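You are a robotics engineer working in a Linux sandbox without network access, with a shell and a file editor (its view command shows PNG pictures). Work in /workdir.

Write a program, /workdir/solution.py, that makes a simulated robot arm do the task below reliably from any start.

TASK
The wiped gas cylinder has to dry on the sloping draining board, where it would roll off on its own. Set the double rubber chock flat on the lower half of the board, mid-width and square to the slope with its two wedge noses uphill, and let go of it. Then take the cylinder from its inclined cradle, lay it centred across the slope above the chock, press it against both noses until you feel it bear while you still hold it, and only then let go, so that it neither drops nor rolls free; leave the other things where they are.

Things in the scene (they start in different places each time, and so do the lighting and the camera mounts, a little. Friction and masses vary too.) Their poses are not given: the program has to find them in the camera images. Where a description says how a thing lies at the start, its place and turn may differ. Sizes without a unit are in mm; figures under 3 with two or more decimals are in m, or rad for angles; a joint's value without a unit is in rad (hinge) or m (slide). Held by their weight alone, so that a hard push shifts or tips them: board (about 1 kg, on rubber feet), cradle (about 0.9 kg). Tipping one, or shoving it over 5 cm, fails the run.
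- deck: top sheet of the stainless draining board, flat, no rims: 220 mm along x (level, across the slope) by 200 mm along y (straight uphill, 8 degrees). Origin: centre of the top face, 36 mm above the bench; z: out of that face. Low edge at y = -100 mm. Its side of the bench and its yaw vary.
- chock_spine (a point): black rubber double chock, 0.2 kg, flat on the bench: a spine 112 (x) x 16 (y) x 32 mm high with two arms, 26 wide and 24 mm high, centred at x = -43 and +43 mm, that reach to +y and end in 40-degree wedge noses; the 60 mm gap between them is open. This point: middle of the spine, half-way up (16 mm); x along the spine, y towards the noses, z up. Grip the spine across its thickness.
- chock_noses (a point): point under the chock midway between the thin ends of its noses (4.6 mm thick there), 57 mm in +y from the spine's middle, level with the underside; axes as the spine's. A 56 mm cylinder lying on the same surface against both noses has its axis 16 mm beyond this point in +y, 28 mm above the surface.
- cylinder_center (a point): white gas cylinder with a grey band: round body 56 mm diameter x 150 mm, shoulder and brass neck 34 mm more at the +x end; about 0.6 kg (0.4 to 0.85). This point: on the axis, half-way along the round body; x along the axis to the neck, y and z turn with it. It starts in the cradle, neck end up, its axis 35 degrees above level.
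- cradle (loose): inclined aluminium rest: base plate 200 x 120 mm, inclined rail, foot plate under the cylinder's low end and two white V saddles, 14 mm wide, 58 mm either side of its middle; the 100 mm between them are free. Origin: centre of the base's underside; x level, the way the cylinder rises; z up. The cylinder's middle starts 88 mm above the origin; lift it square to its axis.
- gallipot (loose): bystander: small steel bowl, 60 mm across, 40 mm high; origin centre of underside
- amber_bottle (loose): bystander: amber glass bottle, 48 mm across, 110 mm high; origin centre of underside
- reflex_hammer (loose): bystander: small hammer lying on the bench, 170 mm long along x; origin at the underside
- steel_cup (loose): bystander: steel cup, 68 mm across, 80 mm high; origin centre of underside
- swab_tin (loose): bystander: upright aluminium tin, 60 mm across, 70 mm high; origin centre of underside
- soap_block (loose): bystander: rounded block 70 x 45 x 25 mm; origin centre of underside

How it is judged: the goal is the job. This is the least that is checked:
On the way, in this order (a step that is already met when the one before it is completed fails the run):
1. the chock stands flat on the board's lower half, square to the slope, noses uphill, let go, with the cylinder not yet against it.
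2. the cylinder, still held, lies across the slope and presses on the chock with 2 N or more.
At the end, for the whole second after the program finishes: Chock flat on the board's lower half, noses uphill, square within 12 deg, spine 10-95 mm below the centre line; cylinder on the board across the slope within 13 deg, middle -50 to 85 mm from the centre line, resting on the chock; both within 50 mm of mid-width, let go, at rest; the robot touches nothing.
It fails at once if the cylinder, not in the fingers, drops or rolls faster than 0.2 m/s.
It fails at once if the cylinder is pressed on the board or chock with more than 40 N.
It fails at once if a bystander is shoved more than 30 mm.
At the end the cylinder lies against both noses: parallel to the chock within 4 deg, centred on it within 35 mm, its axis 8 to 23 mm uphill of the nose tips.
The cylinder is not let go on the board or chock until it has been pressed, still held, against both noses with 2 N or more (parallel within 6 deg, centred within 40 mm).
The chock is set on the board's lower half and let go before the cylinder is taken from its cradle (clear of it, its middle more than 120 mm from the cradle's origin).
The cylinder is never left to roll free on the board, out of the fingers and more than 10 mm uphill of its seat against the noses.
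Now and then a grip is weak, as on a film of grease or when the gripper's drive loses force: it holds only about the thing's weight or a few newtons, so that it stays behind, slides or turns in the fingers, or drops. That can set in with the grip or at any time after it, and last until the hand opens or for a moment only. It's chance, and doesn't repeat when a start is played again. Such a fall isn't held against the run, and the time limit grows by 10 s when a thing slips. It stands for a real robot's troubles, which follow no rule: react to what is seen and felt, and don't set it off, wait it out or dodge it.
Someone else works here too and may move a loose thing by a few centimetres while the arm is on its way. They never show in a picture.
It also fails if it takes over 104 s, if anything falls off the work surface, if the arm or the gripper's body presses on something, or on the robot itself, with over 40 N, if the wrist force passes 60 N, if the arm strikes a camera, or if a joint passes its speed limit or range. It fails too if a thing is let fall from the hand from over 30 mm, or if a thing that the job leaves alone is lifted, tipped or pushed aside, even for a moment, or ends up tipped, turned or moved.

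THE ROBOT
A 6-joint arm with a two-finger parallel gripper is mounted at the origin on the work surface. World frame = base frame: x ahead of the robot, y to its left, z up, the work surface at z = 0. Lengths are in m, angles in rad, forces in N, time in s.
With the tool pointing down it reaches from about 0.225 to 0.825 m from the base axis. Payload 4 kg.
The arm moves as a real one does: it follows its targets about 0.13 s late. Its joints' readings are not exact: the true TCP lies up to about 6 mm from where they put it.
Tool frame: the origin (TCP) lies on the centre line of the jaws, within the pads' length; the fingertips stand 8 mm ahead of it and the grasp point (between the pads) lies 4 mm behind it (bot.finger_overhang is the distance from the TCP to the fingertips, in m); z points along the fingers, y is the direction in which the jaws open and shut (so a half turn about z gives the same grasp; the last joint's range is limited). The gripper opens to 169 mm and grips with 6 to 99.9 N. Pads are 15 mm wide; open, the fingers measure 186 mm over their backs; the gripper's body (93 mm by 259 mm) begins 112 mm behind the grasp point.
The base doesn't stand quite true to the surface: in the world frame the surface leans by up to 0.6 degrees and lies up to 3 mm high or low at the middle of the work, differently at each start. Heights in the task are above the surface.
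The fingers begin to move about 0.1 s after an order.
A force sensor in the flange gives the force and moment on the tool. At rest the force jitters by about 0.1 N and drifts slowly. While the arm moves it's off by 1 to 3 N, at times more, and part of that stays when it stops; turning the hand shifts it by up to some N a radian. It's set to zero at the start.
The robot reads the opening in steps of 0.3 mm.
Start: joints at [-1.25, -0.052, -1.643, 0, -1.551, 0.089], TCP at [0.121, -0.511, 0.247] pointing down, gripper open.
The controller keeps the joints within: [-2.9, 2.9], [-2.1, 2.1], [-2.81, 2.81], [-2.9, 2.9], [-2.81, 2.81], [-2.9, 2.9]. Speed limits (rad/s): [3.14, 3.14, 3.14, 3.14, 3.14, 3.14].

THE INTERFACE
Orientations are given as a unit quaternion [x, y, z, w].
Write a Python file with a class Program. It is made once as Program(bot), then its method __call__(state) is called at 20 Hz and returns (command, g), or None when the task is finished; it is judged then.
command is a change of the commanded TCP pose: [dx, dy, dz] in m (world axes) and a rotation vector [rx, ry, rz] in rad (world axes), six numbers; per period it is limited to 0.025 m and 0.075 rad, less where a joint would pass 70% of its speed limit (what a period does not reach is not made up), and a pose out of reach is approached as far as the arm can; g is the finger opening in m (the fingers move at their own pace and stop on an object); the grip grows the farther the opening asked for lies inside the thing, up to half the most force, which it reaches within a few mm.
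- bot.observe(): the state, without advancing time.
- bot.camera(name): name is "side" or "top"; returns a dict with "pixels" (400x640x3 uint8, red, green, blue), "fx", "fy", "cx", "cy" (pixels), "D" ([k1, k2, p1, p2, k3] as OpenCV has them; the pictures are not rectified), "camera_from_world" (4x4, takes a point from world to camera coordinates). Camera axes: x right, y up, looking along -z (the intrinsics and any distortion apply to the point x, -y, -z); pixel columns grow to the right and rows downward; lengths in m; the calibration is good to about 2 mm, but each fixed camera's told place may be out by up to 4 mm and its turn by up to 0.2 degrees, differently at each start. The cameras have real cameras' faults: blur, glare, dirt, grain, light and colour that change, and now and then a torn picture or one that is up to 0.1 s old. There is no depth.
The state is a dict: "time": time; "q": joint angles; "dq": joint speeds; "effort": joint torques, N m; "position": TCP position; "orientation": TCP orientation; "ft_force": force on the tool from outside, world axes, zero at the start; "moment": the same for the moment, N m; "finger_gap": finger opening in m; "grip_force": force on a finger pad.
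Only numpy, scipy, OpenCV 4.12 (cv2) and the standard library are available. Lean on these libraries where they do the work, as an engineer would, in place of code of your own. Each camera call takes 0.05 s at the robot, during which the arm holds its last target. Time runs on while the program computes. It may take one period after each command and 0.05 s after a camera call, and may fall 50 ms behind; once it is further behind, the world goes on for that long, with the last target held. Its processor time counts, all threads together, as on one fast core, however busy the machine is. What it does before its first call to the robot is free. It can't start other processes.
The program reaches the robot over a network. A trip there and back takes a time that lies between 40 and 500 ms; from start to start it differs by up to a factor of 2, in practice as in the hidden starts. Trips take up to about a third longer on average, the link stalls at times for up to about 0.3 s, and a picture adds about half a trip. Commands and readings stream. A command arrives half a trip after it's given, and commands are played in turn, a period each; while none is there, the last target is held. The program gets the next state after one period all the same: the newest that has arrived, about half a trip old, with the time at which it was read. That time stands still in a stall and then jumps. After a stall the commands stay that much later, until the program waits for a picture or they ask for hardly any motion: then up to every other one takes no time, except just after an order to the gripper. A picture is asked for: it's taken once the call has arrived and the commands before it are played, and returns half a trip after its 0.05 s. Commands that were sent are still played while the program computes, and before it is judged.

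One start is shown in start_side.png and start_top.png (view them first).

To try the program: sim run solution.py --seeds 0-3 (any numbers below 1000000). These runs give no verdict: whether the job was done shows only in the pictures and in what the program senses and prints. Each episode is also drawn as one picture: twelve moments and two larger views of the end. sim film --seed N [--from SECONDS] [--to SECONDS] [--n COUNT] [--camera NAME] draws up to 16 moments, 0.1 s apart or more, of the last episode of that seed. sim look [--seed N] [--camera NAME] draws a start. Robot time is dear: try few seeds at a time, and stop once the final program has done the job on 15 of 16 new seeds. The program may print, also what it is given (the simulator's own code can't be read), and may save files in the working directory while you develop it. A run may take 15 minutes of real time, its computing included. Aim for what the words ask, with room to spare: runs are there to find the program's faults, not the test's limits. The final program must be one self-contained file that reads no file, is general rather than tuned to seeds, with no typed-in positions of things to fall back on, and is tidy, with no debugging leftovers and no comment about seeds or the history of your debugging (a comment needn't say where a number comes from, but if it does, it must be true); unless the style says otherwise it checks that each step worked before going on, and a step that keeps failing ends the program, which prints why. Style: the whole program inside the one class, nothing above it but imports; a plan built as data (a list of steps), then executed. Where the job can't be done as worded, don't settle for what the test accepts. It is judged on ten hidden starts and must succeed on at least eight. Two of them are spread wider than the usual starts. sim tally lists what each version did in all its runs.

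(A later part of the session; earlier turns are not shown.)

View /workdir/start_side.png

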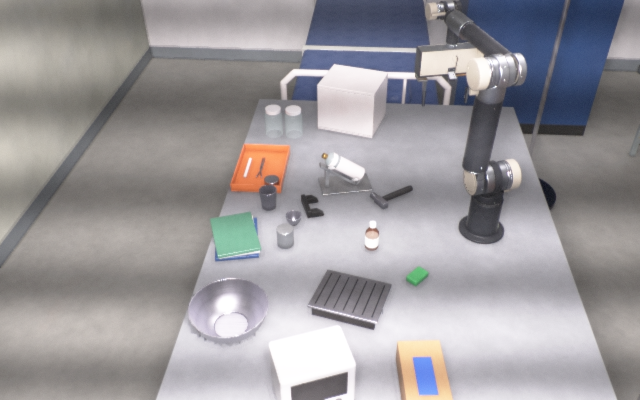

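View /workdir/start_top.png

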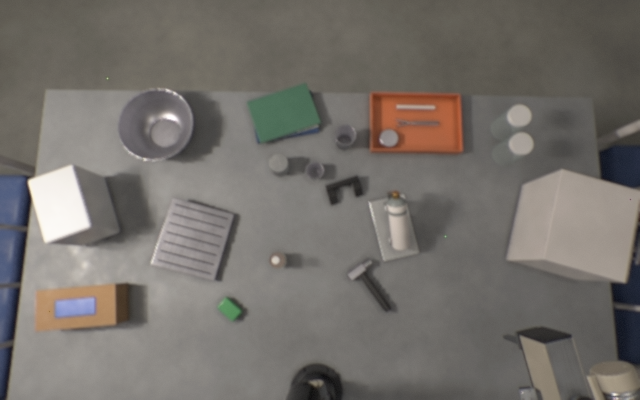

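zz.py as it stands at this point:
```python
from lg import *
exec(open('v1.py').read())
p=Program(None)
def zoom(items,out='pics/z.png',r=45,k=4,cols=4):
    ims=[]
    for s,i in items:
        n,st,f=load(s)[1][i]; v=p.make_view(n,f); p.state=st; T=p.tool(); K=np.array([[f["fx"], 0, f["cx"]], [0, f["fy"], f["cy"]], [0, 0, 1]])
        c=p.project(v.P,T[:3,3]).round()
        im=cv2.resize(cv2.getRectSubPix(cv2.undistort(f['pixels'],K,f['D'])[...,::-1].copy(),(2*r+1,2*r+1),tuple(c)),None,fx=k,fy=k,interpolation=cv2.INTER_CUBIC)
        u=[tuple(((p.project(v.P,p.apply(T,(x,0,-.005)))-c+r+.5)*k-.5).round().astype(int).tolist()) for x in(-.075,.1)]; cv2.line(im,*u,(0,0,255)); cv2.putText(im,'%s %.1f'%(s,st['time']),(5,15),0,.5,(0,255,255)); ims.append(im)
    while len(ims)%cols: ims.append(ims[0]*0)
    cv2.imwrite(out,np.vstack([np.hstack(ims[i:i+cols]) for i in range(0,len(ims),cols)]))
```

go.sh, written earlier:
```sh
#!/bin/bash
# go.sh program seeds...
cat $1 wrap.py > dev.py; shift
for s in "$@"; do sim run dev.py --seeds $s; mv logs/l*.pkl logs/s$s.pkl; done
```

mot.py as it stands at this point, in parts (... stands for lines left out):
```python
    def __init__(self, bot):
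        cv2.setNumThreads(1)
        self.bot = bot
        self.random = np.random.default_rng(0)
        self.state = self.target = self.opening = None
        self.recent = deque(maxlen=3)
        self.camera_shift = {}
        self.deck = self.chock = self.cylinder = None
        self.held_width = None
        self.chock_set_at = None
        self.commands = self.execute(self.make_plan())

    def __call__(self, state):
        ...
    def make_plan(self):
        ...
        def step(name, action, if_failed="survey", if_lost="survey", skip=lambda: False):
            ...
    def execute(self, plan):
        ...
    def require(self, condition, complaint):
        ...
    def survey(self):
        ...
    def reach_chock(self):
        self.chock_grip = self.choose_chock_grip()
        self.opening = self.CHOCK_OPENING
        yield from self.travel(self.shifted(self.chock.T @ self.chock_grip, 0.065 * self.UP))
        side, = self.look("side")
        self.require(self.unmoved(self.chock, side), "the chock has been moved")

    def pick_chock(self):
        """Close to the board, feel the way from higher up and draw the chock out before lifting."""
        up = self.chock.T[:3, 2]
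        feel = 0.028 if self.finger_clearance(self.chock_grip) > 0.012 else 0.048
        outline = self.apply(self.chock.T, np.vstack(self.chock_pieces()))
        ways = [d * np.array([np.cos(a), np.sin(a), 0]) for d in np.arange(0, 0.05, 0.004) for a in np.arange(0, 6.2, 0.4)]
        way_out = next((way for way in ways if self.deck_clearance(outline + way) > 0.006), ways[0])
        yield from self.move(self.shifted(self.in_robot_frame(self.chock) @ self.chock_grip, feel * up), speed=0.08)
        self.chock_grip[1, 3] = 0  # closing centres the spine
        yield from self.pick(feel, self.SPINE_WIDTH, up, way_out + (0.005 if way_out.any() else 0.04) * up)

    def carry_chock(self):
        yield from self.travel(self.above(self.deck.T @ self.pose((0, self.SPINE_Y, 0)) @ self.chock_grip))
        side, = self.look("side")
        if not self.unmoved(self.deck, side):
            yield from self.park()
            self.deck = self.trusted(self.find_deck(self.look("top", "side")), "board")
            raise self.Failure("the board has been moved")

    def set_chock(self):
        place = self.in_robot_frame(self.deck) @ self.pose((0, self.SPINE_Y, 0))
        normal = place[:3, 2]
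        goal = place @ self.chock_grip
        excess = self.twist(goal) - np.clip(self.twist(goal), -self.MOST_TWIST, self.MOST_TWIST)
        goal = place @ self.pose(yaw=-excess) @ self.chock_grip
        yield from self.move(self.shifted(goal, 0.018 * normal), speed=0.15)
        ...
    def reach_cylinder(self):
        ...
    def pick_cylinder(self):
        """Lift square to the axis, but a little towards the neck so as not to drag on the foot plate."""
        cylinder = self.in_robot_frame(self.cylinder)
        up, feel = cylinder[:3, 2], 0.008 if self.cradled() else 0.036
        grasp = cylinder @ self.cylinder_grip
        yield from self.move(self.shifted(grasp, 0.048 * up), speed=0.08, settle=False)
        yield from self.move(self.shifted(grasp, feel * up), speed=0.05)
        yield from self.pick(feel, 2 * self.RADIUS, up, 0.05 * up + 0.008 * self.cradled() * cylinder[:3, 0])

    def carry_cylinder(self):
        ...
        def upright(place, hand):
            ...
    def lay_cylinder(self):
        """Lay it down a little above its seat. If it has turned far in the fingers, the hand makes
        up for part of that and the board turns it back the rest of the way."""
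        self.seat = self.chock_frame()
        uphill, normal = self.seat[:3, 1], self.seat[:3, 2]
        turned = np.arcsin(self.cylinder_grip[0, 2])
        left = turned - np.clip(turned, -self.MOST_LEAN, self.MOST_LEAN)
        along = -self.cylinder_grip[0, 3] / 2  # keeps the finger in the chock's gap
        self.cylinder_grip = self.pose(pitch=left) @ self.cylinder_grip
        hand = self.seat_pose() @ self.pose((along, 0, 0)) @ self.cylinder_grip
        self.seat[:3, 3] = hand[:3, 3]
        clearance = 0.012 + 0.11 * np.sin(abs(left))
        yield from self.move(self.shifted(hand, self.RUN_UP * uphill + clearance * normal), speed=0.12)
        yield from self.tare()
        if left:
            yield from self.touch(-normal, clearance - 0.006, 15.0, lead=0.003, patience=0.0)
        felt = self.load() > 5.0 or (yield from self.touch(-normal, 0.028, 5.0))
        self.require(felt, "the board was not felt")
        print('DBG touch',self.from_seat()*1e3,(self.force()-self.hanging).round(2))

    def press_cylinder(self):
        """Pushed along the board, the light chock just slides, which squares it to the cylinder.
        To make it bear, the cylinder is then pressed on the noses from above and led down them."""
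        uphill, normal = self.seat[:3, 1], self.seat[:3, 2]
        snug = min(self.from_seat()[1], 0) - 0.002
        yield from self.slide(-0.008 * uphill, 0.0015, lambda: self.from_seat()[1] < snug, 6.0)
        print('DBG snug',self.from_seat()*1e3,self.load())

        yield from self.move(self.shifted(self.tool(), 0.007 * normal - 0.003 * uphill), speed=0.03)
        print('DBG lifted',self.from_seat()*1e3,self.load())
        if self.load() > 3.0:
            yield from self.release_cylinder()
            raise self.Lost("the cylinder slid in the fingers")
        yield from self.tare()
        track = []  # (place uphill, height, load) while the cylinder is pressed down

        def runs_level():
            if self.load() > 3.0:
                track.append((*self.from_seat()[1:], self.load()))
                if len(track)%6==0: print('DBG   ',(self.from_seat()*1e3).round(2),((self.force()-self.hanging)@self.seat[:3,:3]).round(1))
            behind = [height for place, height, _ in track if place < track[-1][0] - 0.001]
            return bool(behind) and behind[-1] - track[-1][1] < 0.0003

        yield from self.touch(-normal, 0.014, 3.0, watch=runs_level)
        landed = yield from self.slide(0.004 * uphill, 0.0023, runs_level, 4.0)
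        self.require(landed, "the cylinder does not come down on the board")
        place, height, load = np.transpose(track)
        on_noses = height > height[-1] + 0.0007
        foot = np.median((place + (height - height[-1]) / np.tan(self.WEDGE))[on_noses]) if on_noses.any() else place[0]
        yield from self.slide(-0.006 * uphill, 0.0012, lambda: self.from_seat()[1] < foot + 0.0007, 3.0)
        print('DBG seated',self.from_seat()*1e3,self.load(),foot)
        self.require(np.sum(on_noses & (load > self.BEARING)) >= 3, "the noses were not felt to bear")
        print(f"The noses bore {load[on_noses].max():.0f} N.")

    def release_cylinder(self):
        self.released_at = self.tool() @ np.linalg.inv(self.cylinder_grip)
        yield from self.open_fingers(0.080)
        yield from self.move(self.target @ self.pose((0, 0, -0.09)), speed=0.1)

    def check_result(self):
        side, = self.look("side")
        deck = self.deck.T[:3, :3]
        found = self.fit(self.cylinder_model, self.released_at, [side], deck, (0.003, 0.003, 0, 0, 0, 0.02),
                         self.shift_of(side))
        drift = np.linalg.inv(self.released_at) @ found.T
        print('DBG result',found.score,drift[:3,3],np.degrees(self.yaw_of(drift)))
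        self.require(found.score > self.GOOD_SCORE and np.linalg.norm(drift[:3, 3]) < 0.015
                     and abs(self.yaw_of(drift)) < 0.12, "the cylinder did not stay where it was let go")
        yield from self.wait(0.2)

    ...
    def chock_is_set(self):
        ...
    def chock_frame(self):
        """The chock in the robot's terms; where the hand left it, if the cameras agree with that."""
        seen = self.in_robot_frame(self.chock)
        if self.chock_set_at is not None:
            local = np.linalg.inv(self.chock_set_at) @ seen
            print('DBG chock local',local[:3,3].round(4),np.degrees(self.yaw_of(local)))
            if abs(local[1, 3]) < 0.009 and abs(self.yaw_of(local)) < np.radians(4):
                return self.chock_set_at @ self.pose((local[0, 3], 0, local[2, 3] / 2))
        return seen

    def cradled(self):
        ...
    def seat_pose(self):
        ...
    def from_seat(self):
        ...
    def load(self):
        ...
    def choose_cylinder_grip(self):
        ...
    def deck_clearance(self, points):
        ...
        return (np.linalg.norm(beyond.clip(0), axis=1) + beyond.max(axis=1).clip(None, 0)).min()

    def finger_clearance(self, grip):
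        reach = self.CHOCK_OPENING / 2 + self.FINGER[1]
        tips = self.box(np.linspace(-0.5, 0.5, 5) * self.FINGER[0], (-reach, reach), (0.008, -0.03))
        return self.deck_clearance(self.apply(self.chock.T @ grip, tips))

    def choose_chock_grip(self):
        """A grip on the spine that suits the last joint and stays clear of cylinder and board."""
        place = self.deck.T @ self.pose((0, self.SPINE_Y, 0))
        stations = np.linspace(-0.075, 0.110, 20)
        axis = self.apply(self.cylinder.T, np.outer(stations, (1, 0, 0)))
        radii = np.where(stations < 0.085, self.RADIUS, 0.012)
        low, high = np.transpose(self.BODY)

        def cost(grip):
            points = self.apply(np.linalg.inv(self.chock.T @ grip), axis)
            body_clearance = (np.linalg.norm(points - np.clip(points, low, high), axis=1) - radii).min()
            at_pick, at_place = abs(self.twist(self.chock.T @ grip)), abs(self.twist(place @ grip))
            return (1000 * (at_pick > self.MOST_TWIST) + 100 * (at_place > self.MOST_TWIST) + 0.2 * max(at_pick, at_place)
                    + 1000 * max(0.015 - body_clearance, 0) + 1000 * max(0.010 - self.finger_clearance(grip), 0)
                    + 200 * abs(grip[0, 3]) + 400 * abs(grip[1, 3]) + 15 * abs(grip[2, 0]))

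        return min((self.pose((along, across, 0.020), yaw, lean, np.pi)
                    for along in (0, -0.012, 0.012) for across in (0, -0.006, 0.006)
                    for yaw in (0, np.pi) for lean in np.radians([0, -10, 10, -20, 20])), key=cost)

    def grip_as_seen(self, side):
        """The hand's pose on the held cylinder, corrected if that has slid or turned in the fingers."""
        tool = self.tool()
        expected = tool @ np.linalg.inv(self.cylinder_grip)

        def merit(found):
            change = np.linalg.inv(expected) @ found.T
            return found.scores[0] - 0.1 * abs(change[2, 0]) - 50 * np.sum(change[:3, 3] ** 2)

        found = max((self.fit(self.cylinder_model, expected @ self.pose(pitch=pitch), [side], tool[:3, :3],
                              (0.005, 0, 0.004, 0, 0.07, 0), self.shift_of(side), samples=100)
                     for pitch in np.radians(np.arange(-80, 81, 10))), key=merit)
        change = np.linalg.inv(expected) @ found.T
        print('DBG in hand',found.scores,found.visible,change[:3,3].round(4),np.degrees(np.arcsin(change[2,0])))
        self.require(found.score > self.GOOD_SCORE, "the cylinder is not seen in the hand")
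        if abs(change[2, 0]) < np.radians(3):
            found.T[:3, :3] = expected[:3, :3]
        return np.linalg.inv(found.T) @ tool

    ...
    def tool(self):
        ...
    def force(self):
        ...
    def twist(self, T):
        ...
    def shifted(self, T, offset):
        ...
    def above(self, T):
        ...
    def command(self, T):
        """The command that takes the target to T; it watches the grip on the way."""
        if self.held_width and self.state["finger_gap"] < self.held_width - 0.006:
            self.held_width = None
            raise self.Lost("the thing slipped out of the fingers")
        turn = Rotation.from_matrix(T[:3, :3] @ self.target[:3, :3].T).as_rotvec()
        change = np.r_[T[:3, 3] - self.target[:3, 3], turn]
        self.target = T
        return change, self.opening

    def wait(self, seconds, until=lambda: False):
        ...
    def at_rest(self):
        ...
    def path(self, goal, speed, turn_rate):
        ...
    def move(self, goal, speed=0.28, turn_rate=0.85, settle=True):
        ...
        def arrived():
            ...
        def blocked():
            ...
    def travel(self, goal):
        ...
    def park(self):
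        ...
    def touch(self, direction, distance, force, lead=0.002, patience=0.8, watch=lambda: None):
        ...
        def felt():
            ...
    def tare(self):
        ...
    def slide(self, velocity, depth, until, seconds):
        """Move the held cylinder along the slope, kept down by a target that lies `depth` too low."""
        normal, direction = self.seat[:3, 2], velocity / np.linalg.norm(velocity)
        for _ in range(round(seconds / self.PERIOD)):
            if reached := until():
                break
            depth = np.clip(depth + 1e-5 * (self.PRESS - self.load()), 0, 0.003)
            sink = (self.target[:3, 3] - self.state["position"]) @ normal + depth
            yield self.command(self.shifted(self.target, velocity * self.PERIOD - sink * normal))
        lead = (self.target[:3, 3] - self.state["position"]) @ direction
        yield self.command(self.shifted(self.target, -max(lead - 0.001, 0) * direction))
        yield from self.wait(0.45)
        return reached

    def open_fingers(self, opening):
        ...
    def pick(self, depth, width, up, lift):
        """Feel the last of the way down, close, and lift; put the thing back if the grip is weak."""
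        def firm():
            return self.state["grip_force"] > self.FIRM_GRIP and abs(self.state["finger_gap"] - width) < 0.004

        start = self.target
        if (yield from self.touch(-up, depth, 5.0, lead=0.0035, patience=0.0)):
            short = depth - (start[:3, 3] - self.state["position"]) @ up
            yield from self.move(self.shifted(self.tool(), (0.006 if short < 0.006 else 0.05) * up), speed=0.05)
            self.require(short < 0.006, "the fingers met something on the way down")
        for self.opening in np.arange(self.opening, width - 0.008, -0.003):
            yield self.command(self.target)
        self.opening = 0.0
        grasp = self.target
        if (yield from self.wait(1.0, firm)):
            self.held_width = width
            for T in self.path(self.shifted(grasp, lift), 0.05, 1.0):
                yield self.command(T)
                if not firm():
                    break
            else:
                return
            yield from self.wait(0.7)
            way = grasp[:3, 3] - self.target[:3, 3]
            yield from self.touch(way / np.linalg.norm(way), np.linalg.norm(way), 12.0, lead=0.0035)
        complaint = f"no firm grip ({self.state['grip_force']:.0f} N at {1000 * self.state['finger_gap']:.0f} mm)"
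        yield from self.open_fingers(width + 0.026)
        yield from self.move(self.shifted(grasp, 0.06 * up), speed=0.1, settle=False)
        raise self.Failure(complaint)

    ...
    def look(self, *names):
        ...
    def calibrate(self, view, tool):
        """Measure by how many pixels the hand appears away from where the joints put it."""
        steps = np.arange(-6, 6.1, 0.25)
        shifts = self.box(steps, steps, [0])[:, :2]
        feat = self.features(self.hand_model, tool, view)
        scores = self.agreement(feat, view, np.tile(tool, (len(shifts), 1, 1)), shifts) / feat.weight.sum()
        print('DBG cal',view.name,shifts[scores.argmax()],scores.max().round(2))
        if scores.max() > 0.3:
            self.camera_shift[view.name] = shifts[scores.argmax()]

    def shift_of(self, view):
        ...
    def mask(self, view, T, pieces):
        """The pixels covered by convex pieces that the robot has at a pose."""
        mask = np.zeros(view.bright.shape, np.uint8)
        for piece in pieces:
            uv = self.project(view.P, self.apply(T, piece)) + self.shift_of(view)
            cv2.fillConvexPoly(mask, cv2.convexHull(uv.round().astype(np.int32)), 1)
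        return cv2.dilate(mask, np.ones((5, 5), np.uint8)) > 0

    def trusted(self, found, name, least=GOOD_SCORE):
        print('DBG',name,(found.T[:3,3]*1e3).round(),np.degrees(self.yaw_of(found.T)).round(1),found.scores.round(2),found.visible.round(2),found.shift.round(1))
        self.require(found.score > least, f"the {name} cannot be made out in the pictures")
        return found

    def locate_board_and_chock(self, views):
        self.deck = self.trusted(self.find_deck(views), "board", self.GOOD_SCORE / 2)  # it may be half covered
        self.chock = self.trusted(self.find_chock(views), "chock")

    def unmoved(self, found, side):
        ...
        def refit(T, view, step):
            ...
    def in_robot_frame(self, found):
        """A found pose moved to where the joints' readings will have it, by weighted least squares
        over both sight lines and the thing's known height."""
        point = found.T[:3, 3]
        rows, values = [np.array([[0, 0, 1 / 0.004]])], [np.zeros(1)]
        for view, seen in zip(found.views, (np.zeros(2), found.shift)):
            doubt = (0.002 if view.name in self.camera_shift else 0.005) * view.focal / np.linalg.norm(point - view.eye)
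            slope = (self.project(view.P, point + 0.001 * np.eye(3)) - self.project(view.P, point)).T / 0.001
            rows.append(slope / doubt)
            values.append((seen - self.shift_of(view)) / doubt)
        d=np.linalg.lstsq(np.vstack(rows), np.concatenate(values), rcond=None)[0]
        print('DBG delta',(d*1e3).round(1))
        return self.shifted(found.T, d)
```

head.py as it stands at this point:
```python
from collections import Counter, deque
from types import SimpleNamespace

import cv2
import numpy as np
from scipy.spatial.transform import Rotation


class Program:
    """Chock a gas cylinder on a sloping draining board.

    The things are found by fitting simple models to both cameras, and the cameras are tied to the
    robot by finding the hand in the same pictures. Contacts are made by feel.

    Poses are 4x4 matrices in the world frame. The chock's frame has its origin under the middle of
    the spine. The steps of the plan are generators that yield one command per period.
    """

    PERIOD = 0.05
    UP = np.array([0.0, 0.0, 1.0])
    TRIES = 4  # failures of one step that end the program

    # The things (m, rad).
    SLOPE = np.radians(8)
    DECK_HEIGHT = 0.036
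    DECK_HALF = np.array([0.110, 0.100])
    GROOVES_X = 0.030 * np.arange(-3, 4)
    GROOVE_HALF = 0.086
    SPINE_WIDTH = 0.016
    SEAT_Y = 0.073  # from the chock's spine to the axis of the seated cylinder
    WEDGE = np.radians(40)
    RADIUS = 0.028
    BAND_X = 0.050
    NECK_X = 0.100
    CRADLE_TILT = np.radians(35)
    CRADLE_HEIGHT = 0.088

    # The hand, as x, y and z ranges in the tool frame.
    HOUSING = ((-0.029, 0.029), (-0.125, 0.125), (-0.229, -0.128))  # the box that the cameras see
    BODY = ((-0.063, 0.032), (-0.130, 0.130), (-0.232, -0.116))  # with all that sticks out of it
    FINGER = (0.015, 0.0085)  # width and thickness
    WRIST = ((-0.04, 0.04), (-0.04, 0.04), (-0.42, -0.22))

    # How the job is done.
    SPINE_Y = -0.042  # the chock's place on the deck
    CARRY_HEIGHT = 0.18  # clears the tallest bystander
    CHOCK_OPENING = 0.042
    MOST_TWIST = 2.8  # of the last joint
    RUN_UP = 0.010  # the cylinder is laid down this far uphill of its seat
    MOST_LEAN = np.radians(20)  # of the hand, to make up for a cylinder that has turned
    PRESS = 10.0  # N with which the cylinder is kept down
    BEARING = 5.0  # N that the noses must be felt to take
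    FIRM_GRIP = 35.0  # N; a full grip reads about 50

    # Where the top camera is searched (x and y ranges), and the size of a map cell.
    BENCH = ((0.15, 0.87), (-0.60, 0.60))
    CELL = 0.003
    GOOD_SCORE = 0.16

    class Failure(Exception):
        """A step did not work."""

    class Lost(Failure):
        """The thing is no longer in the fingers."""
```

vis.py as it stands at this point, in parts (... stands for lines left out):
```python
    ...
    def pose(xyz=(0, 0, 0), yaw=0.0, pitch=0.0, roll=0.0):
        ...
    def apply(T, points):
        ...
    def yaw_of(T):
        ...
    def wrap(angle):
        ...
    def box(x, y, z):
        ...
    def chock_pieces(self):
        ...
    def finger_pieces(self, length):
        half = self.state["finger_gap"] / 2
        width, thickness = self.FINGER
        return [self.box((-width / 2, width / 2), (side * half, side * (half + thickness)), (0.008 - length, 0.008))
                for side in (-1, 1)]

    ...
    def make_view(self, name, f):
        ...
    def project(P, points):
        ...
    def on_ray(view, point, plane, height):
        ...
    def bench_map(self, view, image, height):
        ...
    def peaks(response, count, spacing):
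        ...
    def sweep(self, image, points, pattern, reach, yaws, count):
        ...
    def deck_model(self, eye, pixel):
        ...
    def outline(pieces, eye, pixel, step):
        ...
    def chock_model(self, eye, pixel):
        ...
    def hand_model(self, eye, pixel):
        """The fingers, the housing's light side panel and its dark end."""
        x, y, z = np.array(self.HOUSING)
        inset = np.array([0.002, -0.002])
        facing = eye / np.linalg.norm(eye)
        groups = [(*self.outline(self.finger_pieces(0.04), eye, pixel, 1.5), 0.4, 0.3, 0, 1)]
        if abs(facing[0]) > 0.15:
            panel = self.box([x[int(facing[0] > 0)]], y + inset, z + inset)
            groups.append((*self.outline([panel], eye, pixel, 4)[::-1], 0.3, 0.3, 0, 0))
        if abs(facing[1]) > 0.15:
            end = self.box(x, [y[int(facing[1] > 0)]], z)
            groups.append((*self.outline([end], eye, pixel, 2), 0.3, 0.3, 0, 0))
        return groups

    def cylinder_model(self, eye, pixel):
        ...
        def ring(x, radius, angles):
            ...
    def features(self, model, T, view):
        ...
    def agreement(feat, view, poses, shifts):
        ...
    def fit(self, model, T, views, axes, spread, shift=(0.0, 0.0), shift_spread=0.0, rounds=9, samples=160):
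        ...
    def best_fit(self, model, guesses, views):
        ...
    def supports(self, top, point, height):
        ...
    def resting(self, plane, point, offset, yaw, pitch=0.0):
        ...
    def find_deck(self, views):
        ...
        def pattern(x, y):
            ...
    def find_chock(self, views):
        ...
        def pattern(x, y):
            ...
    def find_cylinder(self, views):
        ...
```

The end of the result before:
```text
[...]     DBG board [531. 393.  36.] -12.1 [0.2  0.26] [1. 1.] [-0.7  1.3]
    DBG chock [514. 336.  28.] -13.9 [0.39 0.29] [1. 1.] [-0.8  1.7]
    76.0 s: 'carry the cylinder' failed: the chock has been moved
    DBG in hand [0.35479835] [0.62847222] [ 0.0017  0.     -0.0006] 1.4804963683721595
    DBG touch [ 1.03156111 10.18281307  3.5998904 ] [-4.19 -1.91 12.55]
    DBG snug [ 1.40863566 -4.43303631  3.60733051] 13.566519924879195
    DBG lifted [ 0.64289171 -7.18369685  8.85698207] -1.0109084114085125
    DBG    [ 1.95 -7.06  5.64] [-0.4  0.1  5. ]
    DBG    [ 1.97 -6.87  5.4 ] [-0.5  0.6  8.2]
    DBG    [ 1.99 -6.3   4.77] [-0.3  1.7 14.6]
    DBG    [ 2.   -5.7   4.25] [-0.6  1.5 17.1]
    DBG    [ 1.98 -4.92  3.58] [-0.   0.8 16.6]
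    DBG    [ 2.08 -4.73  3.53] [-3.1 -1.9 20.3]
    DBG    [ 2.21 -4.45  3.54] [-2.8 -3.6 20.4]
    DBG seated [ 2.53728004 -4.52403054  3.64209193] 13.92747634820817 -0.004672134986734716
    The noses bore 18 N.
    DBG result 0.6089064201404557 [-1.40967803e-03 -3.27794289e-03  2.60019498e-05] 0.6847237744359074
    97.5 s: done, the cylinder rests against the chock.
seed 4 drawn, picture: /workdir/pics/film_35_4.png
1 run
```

```bash
cd /workdir; python3 -c "
from zz import *
plot(4,38,55)"
```

View /workdir/pics/p.png

View /workdir/pics/film_35_4.png

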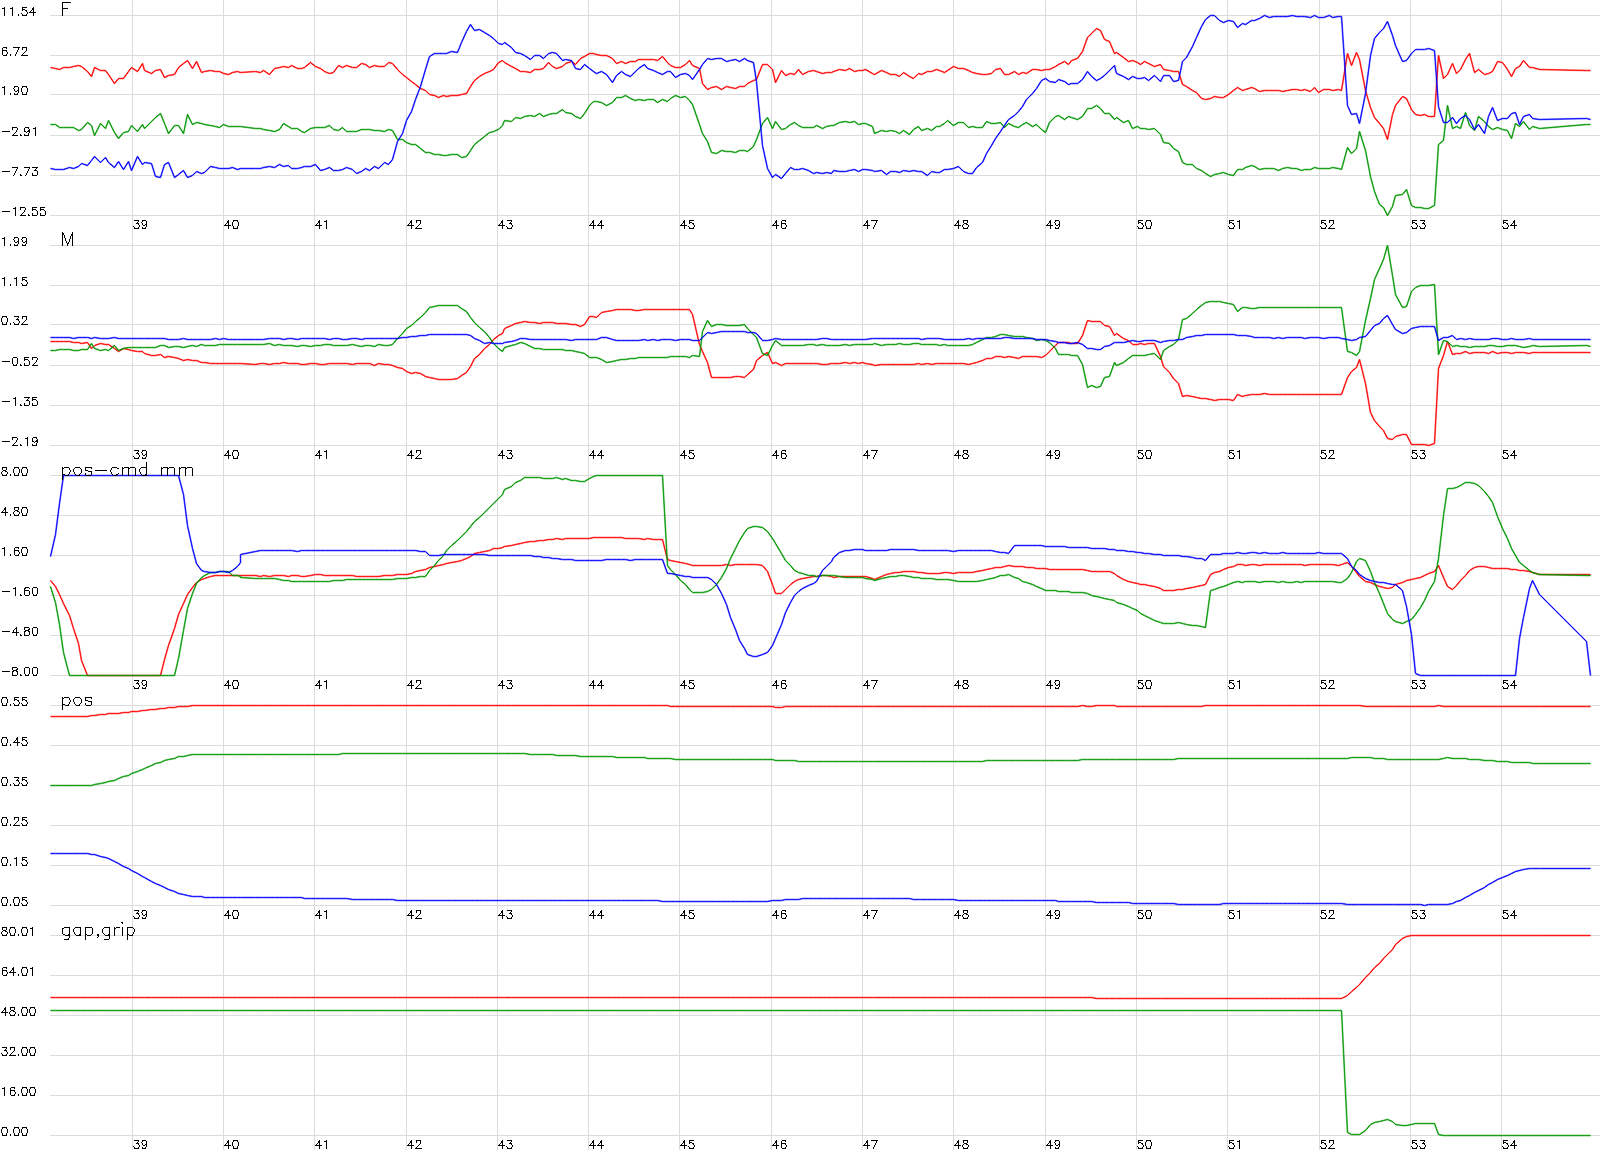

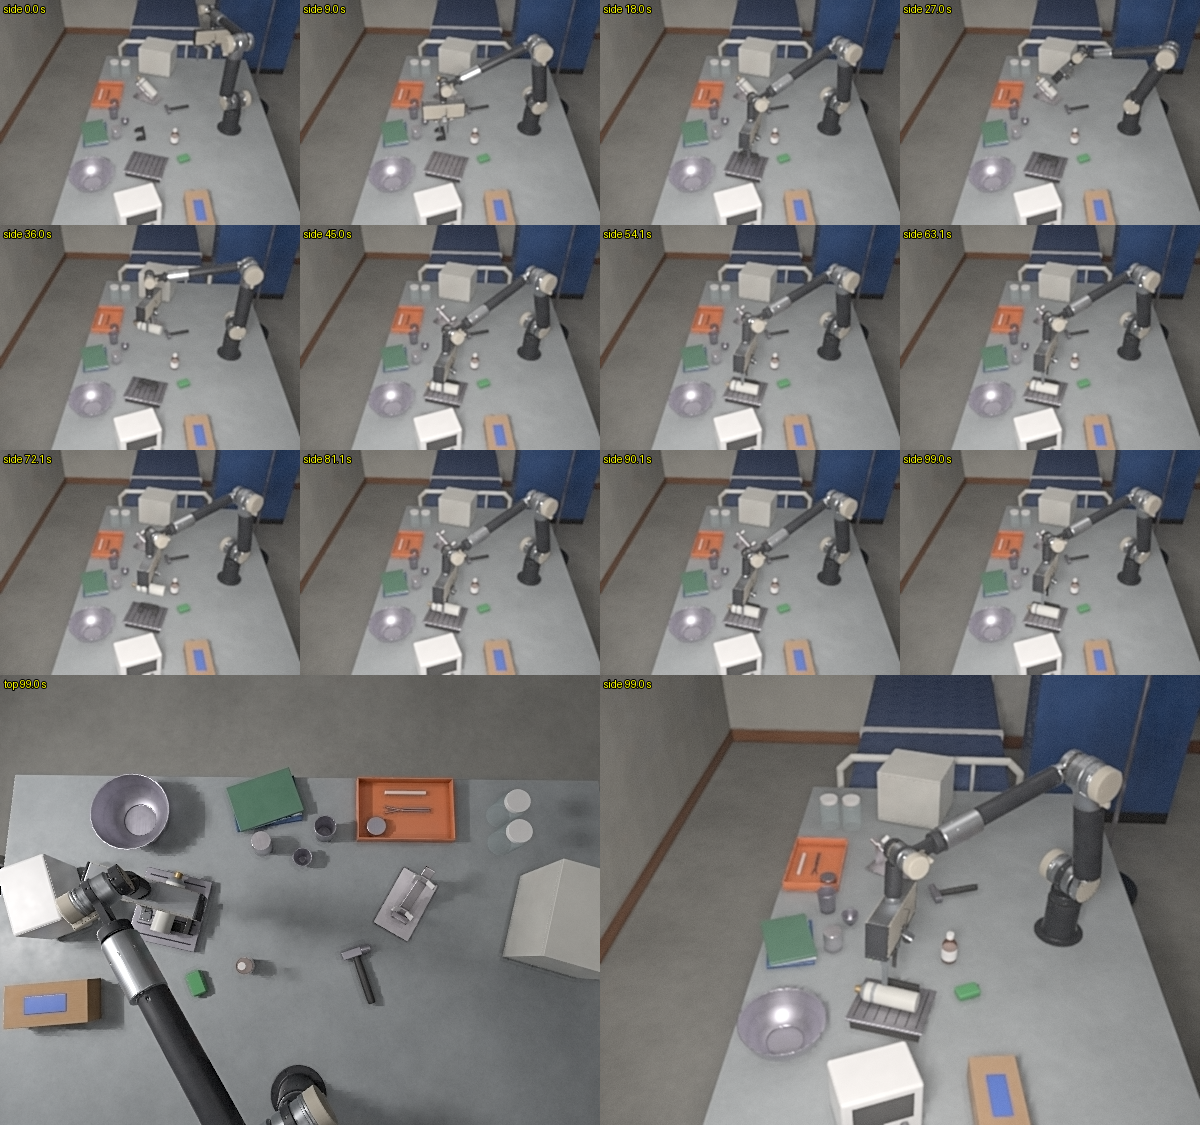

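```bash
cd /workdir; cat v1.py > probe.py; cat >> probe.py <<'E'
_P=Program
class Program(_P):
    def execute(s,plan):
        yield from s.survey()
        for _ in range(2):
            try:
                yield from s.reach_chock(); break
            except s.Failure: yield from s.survey()
        c=s.in_robot_frame(s.chock)
        yield from s.move(s.shifted(c@s.chock_grip,.004*s.UP),speed=.05); yield from s.tare()
        r=yield from s.touch(-s.UP,.03,3.)
        print('PROBE bench',r,'tip above estimate',1e3*(s.state['position'][2]-.008-c[2,3]),'est',c[2,3]*1e3)
        yield from s.move(s.above(s.tool()),settle=False)
        G=s.pose((0,0,.02),roll=np.pi)
        yield from s.travel(s.above(s.deck.T@G)); s.look('side')
        d=s.in_robot_frame(s.deck)
        yield from s.move(s.shifted(d@G,.004*d[:3,2]),speed=.15); yield from s.tare()
        r=yield from s.touch(-d[:3,2],.03,3.)
        print('PROBE deck',r,'tip above estimate',1e3*((np.linalg.inv(d)@s.tool())[2,3]-.008),'est',(d[2,3]-.036)*1e3)
E
for s in 4 5 7; do sim run probe.py --seeds $s | grep 'PROBE\|seed\|cal'; done
```

```text
seed 4: ran (17.54 s, 0.51 s of it while the program computed)
    DBG cal side [ 0.5  -0.25] 0.51
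    PROBE bench True tip above estimate 9.807702698524619 est -3.540031727086994
    DBG cal side [ 0.   -3.75] 0.38
    PROBE deck True tip above estimate 14.710865640683302 est -7.0657200413703904
seed 4 drawn, picture: /workdir/pics/film_36_4.png
seed 5: ran (19.8 s, 0.53 s of it while the program computed)
    DBG cal side [ 0.25 -1.5 ] 0.48
    PROBE bench True tip above estimate 8.630676863327226 est -4.912844428443465
    DBG cal side [0.5 0.5] 0.51
    PROBE deck True tip above estimate 2.6931001717136955 est -1.7440234512515127
seed 5 drawn, picture: /workdir/pics/film_37_5.png
seed 7: ran (20.19 s, 0.48 s of it while the program computed)
    DBG cal side [-0.5 -2. ] 0.47
    PROBE bench True tip above estimate 9.820312424804012 est -3.998662019524857
    DBG cal side [-1.   -0.75] 0.43
    PROBE deck True tip above estimate 4.963660525853821 est -2.121196980146664
seed 7 drawn, picture: /workdir/pics/film_38_7.png
```

```bash
cd /workdir; cat > ho.py <<'E'
from zz import *
import sys
ims=[];r=42;k=5
for s,i in((4,2),(4,3),(4,5),(4,6),(18,5),(9,5),(16,6),(16,8),(0,2)):
    n,st,f=load(s)[1][i]; v=p.make_view(n,f); p.state=st; T=p.tool(); p.camera_shift={}; p.calibrate(v,T); sh=p.shift_of(v)
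    K=np.array([[f["fx"], 0, f["cx"]], [0, f["fy"], f["cy"]], [0, 0, 1]])
    c=p.project(v.P,p.apply(T,(0,0,-.115))).round(); r=50
    im=cv2.getRectSubPix(cv2.undistort(f['pixels'],K,f['D'])[...,::-1].copy(),(2*r+1,2*r+1),tuple(c)); im=(255*(im/im.max())**.7).astype('u1')
    im=cv2.resize(im,None,fx=k,fy=k,interpolation=cv2.INTER_CUBIC)
    for u in p.project(v.P,p.apply(T,p.features(p.hand_model,T,v).pairs.mean(0)))+sh: cv2.circle(im,tuple(((u-c+r+.5)*k-.5).round().astype(int).tolist()),1,(0,0,255),-1)
    ims.append(im)
cv2.imwrite('pics/z.png',np.vstack([np.hstack(ims[i:i+3]) for i in range(0,9,3)]))
E
python3 ho.py
```

View /workdir/pics/z.png

```text
DBG cal side [ 0.5 -0.5] 0.51
DBG cal side [-0.75  0.5 ] 0.41
DBG cal side [0.   2.25] 0.45
DBG cal side [-1.25  0.5 ] 0.4
DBG cal side [-0.5   0.75] 0.36
DBG cal side [-1.5   1.25] 0.49
DBG cal side [-1.5 -1. ] 0.58
DBG cal side [-0.5 -1.5] 0.6
DBG cal side [1.75 0.  ] 0.57
```

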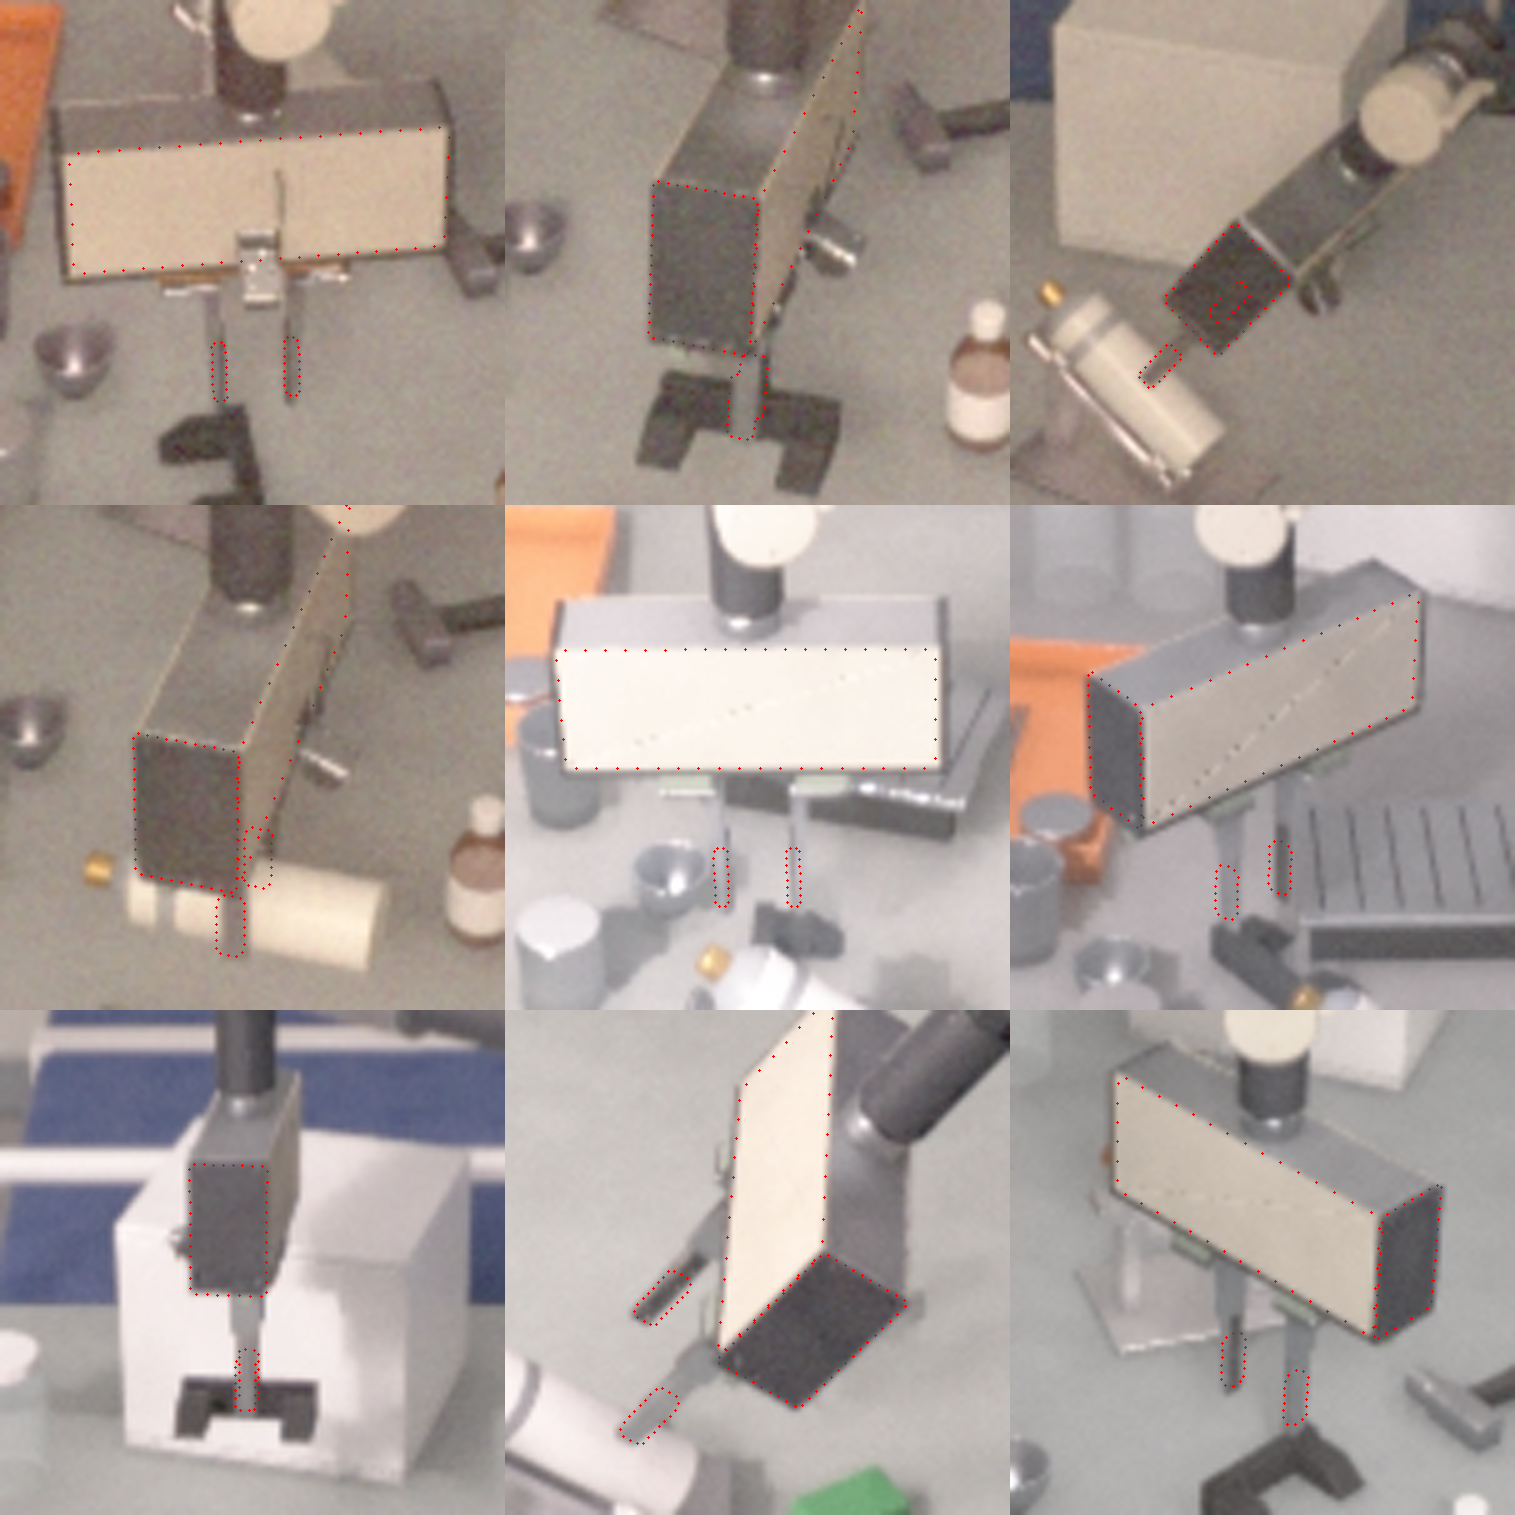

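```bash
cd /workdir; python3 - <<'E'
s=open('mot.py').read()
def rep(a,b,new):
    global s
    i=s.index(a); j=s.index(b,i); s=s[:i]+new+s[j:]
rep("    def pick_chock(","    def carry_chock",'''    def pick_chock(self):
        """Straddle the spine and feel for the surface, whose height the pictures give only roughly."""
        chock = self.in_robot_frame(self.chock)
        up = chock[:3, 2]
        grasp = chock @ self.chock_grip
        tips = self.chock_grip[2, 3] - self.OVERHANG
        start = 0.022 if self.finger_clearance(self.chock_grip) > 0.012 else 0.060
        yield from self.move(self.shifted(grasp, (start - tips) * up), speed=0.08)
        felt = yield from self.touch(-up, start + 0.014, 3.0, lead=0.003)
        surface = tips + (self.state["position"] - grasp[:3, 3]) @ up
        print('DBG surface',surface*1e3,(chock[2,3]-self.chock.T[2,3])*1e3)
        if not felt or surface > 0.016:
            yield from self.move(self.shifted(grasp, 0.065 * up), speed=0.1)
            raise self.Failure("the fingers did not find the surface beside the spine")
        self.level = surface + chock[2, 3] - self.chock.T[2, 3]
        yield from self.move(self.shifted(grasp, surface * up), speed=0.05, settle=False)
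        self.chock_grip[1, 3] = 0  # closing centres the spine
        way_out = self.way_out_for_chock()
        yield from self.grip_and_lift(self.SPINE_WIDTH, up, way_out + (0.005 if way_out.any() else 0.04) * up)

''')
s=s.replace('''        yield from self.pick(feel, 2 * self.RADIUS, up, 0.05 * up + 0.008 * self.cradled() * cylinder[:3, 0])
''','''        if (yield from self.touch(-up, feel, 5.0, lead=0.0035, patience=0.0)):
            yield from self.move(self.shifted(grasp, 0.075 * up), speed=0.1)
            raise self.Failure("the fingers met something on the way down")
        yield from self.grip_and_lift(2 * self.RADIUS, up, 0.05 * up + 0.008 * self.cradled() * cylinder[:3, 0])
''')
s=s.replace('''        up, feel = cylinder[:3, 2], 0.008 if self.cradled() else 0.036
''','''        up = cylinder[:3, 2]
        feel = 0.004 if self.cradled() else 0.030  # the last of the way down is guarded
''')
rep("    def pick(","        for self.opening in np.arange(self.opening, w",'''    def grip_and_lift(self, width, up, lift):
        """Close and lift; if the grip turns out weak, put the thing back and open again."""
        def firm():
            return self.state["grip_force"] > self.FIRM_GRIP and abs(self.state["finger_gap"] - width) < 0.004

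''')
s=s.replace('''    def choose_chock_grip''','''    def way_out_for_chock(self):
        """The shortest level shift that takes the chock out from under the board's edge."""
        outline = self.apply(self.chock.T, np.vstack(self.chock_pieces()))
        ways = [distance * np.array([np.cos(angle), np.sin(angle), 0])
                for distance in np.arange(0, 0.05, 0.004) for angle in np.radians(np.arange(0, 360, 20))]
        return next((way for way in ways if self.deck_clearance(outline + way) > 0.006), ways[0])

    def choose_chock_grip''')
s=s.replace("(0.008, -0.03))","(self.OVERHANG, -0.03))")
s=s.replace('''        print('DBG snug',self.from_seat()*1e3,self.load())
''','''        snug = self.from_seat()[1]
        print('DBG snug',self.from_seat()*1e3,self.load())
''').replace('''        snug = min(self.from_seat()[1], 0) - 0.002
        yield from self.slide(-0.008 * uphill, 0.0015, lambda: self.from_seat()[1] < snug, 6.0)''','''        aim = min(self.from_seat()[1], 0) - 0.001
        yield from self.slide(-0.008 * uphill, 0.0015, lambda: self.from_seat()[1] < aim, 6.0)''')
rep("        foot = np.median","        print('DBG seated",'''        foot = min(snug, place[0] + (height[0] - height[-1]) / np.tan(self.WEDGE))
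        yield from self.slide(-0.005 * uphill, 0.0012, lambda: self.from_seat()[1] < foot + 0.0005
                              and (self.force() - self.hanging) @ uphill > 0, 2.5)
''')
s=s.replace("-max(lead - 0.001, 0) * direction","-max(lead - 0.4 * np.linalg.norm(velocity), 0) * direction")
s=s.replace('''        self.released_at = self.tool() @ np.linalg.inv(self.cylinder_grip)
''','''        self.released_at = self.shifted(self.released_at, self.seat[:3, :2] @ self.from_seat()[:2])
''').replace('''        hand = self.seat_pose() @ self.pose((along, 0, 0)) @ self.cylinder_grip
''','''        self.released_at = self.seat_pose() @ self.pose((along, 0, 0))
        hand = self.released_at @ self.cylinder_grip
''').replace("released_at","resting_place").replace("np.linalg.norm(drift[:3, 3]) < 0.015","np.linalg.norm(drift[:3, 3]) < 0.02")
s=s.replace('''        rows, values = [np.array([[0, 0, 1 / 0.004]])], [np.zeros(1)]
''','''        level, doubt = (0.0, 0.004) if self.level is None else (self.level, 0.0015)
        rows, values = [self.UP[None] / doubt], [[level / doubt]]
''').replace("(0.002 if view.name in","(0.0025 if view.name in").replace("        self.held_width = None\n        self.chock_set_at","        self.level = None  # the bench's height by the joints' readings, once felt\n        self.held_width = None\n        self.chock_set_at")
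s=s.replace('''        print('DBG cal',''','''        scores -= 0.005 * ((shifts - self.shift_of(view)) ** 2).sum(axis=1)
        print('DBG cal',''')
s=s.replace("local[2, 3] / 2))","0))")
s=s.replace('''        self.deck = self.trusted(self.find_deck(views), "board", self.GOOD_SCORE / 2)  # it may be half covered
''','''        """A board too covered to be made out is taken to be where it was last seen."""
        deck = self.find_deck(views)
        if self.deck is None or deck.score > 0.75 * self.GOOD_SCORE:
            self.deck = deck if self.deck else self.trusted(deck, "board")
''').replace("name, least=GOOD_SCORE","name").replace("found.score > least","found.score > self.GOOD_SCORE")
open('mot.py','w').write(s)
s=open('head.py').read()
s=s.replace("((-0.029, 0.029), (-0.125, 0.125), (-0.229, -0.128))","((-0.029, 0.029), (-0.1295, 0.1295), (-0.2325, -0.131))").replace("    WRIST =","    OVERHANG = 0.008  # of the fingertips beyond the TCP\n    WRIST =")
open('head.py','w').write(s)
s=open('vis.py').read()
s=s.replace("(0.008 - length, 0.008))","(self.OVERHANG - length, self.OVERHANG))").replace("y + inset, z + inset","y + 3 * inset, z + inset")
open('vis.py','w').write(s)
E
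cat head.py mot.py vis.py > v1.py; ./go.sh v1.py 4 5 7 10| grep -v 'unmoved\|DBG    \|DBG board\|DBG cyl\|DBG chock \['
```

```text
seed 4: ran (68.07 s, 1.14 s of it while the program computed)
  peaks (forces smoothed over 0.04 s; joint_speed as a share of its limit): {'wrist_N': 17.46, 'joint_speed': 0.41}
  printed:
    DBG cal side [0.5  0.25] 0.51
    DBG delta [ 5.6  3.2 -2.5]
    DBG surface 8.698546518493682 -2.451601808176337
    DBG cal side [-0.5  0.5] 0.41
    DBG delta [0.2 3.8 5.6]
    DBG cal top [-0.25  3.5 ] 0.22
    DBG cal side [-0.25  2.25] 0.43
    DBG delta [ 3.5 -0.7  6.5]
    DBG delta [0.8 0.1 6. ]
    DBG chock local [-0.0035 -0.0064  0.    ] -1.6946276952981
    DBG cal side [-1.  1.] 0.41
    DBG in hand [0.3963974] [0.71319444] [ 0.0023  0.     -0.0028] -0.42997931498317
    DBG delta [-1.3  3.5  5.6]
    DBG chock local [-0.0062 -0.0037 -0.0007] -1.6946276952981
    DBG delta [-1.3  3.5  5.6]
    DBG chock local [-0.0062 -0.0037 -0.0007] -1.6946276952981
    DBG touch [ 0.46178974 10.58290606 -2.75839574] [-3.09 -2.53 12.29]
    DBG snug [ 0.89107811 -4.42114558 -2.70136863] 10.979780833591402
    DBG lifted [ 0.0398322  -8.6363225   3.29074951] -0.31032268847220473
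    DBG seated [ 2.25373775 -6.56752978 -2.74706097] 14.163315733097551 -0.006302920656098222
    53.1 s: 'press it on the noses' failed: the noses were not felt to bear
    DBG snug [  1.93274256 -10.64139705  -2.74165661] 15.007934074453331
    DBG lifted [  1.48590985 -13.87112982   2.99844706] 0.7430212139587202
    DBG seated [  2.39851617 -13.56863448  -2.66972006] 9.371237044710465 -0.010940269494651841
    The noses bore 13 N.
    DBG cal side [-0.75  0.75] 0.39
    DBG result 0.6056358890299061 [-2.14694940e-03  2.55350582e-03 -6.04470758e-07] 0.1971960574761436
    66.5 s: done, the cylinder rests against the chock.
seed 4 drawn, picture: /workdir/pics/film_39_4.png
1 run
seed 5: ran (61.18 s, 1.09 s of it while the program computed)
  peaks (forces smoothed over 0.04 s; joint_speed as a share of its limit): {'wrist_N': 16.37, 'joint_speed': 0.64}
  printed:
    DBG cal side [ 0.25 -0.25] 0.47
    DBG delta [ 3.3  3.3 -2.5]
    DBG surface 6.071270069166928 -2.456322878018966
    DBG cal side [0.25 0.75] 0.52
    DBG delta [4.1 4.6 3.2]
    DBG cal top [-0.25  1.25] 0.47
    DBG cal side [0.5  0.25] 0.54
    DBG delta [ 2.4 -1.1  3.3]
    DBG delta [4.9 3.2 1.9]
    DBG chock local [-0.0026  0.0075  0.0013] -1.5117886950830286
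    DBG cal side [0.25 0.5 ] 0.5
    DBG in hand [0.31281287] [0.85416667] [ 0.0021  0.     -0.0044] 0.34259908490157187
    DBG delta [4.4 2.9 2.1]
    DBG chock local [-0.003   0.0071  0.0015] -1.5117886950830286
    DBG delta [4.4 2.9 2.1]
    DBG chock local [-0.003   0.0071  0.0015] -1.5117886950830286
    DBG touch [-0.23073014  8.7367137  -7.82570829] [-0.71 -0.65 11.03]
    DBG snug [-0.27011958 -3.17209734 -7.94039214] 13.530920768345947
    DBG lifted [-0.74645766 -5.50718341 -2.79767593] -0.3928886340732241
    DBG seated [-0.09998493 -4.14057012 -7.87979161] 10.174141716436358 -0.003280268110615888
    The noses bore 13 N.
    DBG cal side [0.5 1. ] 0.49
    DBG result 0.5495045305580777 [-1.37980672e-03  5.24659710e-03  3.90462335e-06] 1.3718897800023366
    59.7 s: done, the cylinder rests against the chock.
seed 5 drawn, picture: /workdir/pics/film_40_5.png
1 run
seed 7: ran (60.58 s, 1.16 s of it while the program computed)
  peaks (forces smoothed over 0.04 s; joint_speed as a share of its limit): {'wrist_N': 16.63, 'joint_speed': 0.49}
  printed:
    DBG cal side [-0.5  -0.75] 0.47
    DBG delta [ 2.4  2.2 -1.6]
    DBG surface 7.387024978778554 -1.6150999393827365
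    DBG cal side [-1.   -0.75] 0.46
    DBG delta [0.2 8.  5. ]
    DBG cal top [-0.25  2.75] 0.38
    DBG cal side [ 0.  -0.5] 0.51
    DBG delta [ 5.9 -1.6  5.7]
    DBG delta [7.  3.9 4.1]
    DBG chock local [0.0046 0.0054 0.0012] -1.3691327168606156
    DBG cal side [-1. -1.] 0.44
    DBG in hand [0.40829873] [0.86875] [ 0.     0.    -0.007] -0.7467688587962978
    DBG delta [5.  4.6 3.8]
    DBG chock local [0.0026 0.0057 0.0009] -1.3691327168606156
    DBG delta [5.  4.6 3.8]
    DBG chock local [0.0026 0.0057 0.0009] -1.3691327168606156
    DBG touch [-0.1872701   8.81305874 -9.69342862] [ 0.12  0.15 10.32]
    DBG snug [-0.3530537  -3.44962882 -9.79287485] 11.706200473885529
    DBG lifted [-0.75939885 -5.73553913 -4.52088848] -1.3246337446586611
    DBG seated [-1.0571776  -4.54075716 -9.80190547] 13.093056238116715 -0.0038739875710297675
    The noses bore 13 N.
    DBG cal side [-0.75 -0.75] 0.42
    DBG result 0.6112104528524573 [-3.84286521e-03  1.27614188e-02  1.41881927e-05] 3.3551227850104226
    59.1 s: done, the cylinder rests against the chock.
seed 7 drawn, picture: /workdir/pics/film_41_7.png
1 run
seed 10: ran (57.65 s, 1.18 s of it while the program computed)
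  peaks (forces smoothed over 0.04 s; joint_speed as a share of its limit): {'wrist_N': 21.58, 'joint_speed': 0.51}
  printed:
    DBG cal side [0.5  0.75] 0.36
    DBG delta [ 1.1  2.8 -2.1]
    DBG surface 7.532930029814316 -2.1207614740282366
    DBG cal side [0.5 1.5] 0.38
    DBG delta [-1.2  4.3  4.8]
    DBG cal top [0.75 2.  ] 0.41
    DBG cal side [1.25 2.  ] 0.41
    DBG delta [4.8 4.6 5.1]
    DBG delta [7.  3.1 4.8]
    DBG chock local [ 0.0061 -0.0004 -0.0012] -0.3631134455311874
    DBG cal side [0.5  1.75] 0.43
    DBG in hand [0.39923909] [0.70208333] [-0.0018  0.     -0.0014] -0.41160023176042715
    DBG delta [5.7 3.3 4.8]
    DBG chock local [ 0.0048 -0.0004 -0.0013] -0.3631134455311874
    DBG delta [5.7 3.3 4.8]
    DBG chock local [ 0.0048 -0.0004 -0.0013] -0.3631134455311874
    DBG touch [ 1.01664371 10.24816816 -3.02358851] [-2.8  -1.93 12.75]
    DBG snug [ 1.77175708 -3.09234794 -3.042931  ] 12.679825685101461
    DBG lifted [ 0.77729664 -6.45914193  2.28711059] -0.7963036812829521
    DBG seated [ 3.04378334 -3.73693572 -3.05941952] 14.077641756931026 -0.003582251062331036
    The noses bore 13 N.
    DBG cal side [0.5  1.75] 0.4
    DBG result 0.6213758599892769 [-3.36949027e-03  2.40082386e-03  6.47044643e-07] 2.1069533196576558
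    56.1 s: done, the cylinder rests against the chock.
seed 10 drawn, picture: /workdir/pics/film_42_10.png
1 run
```

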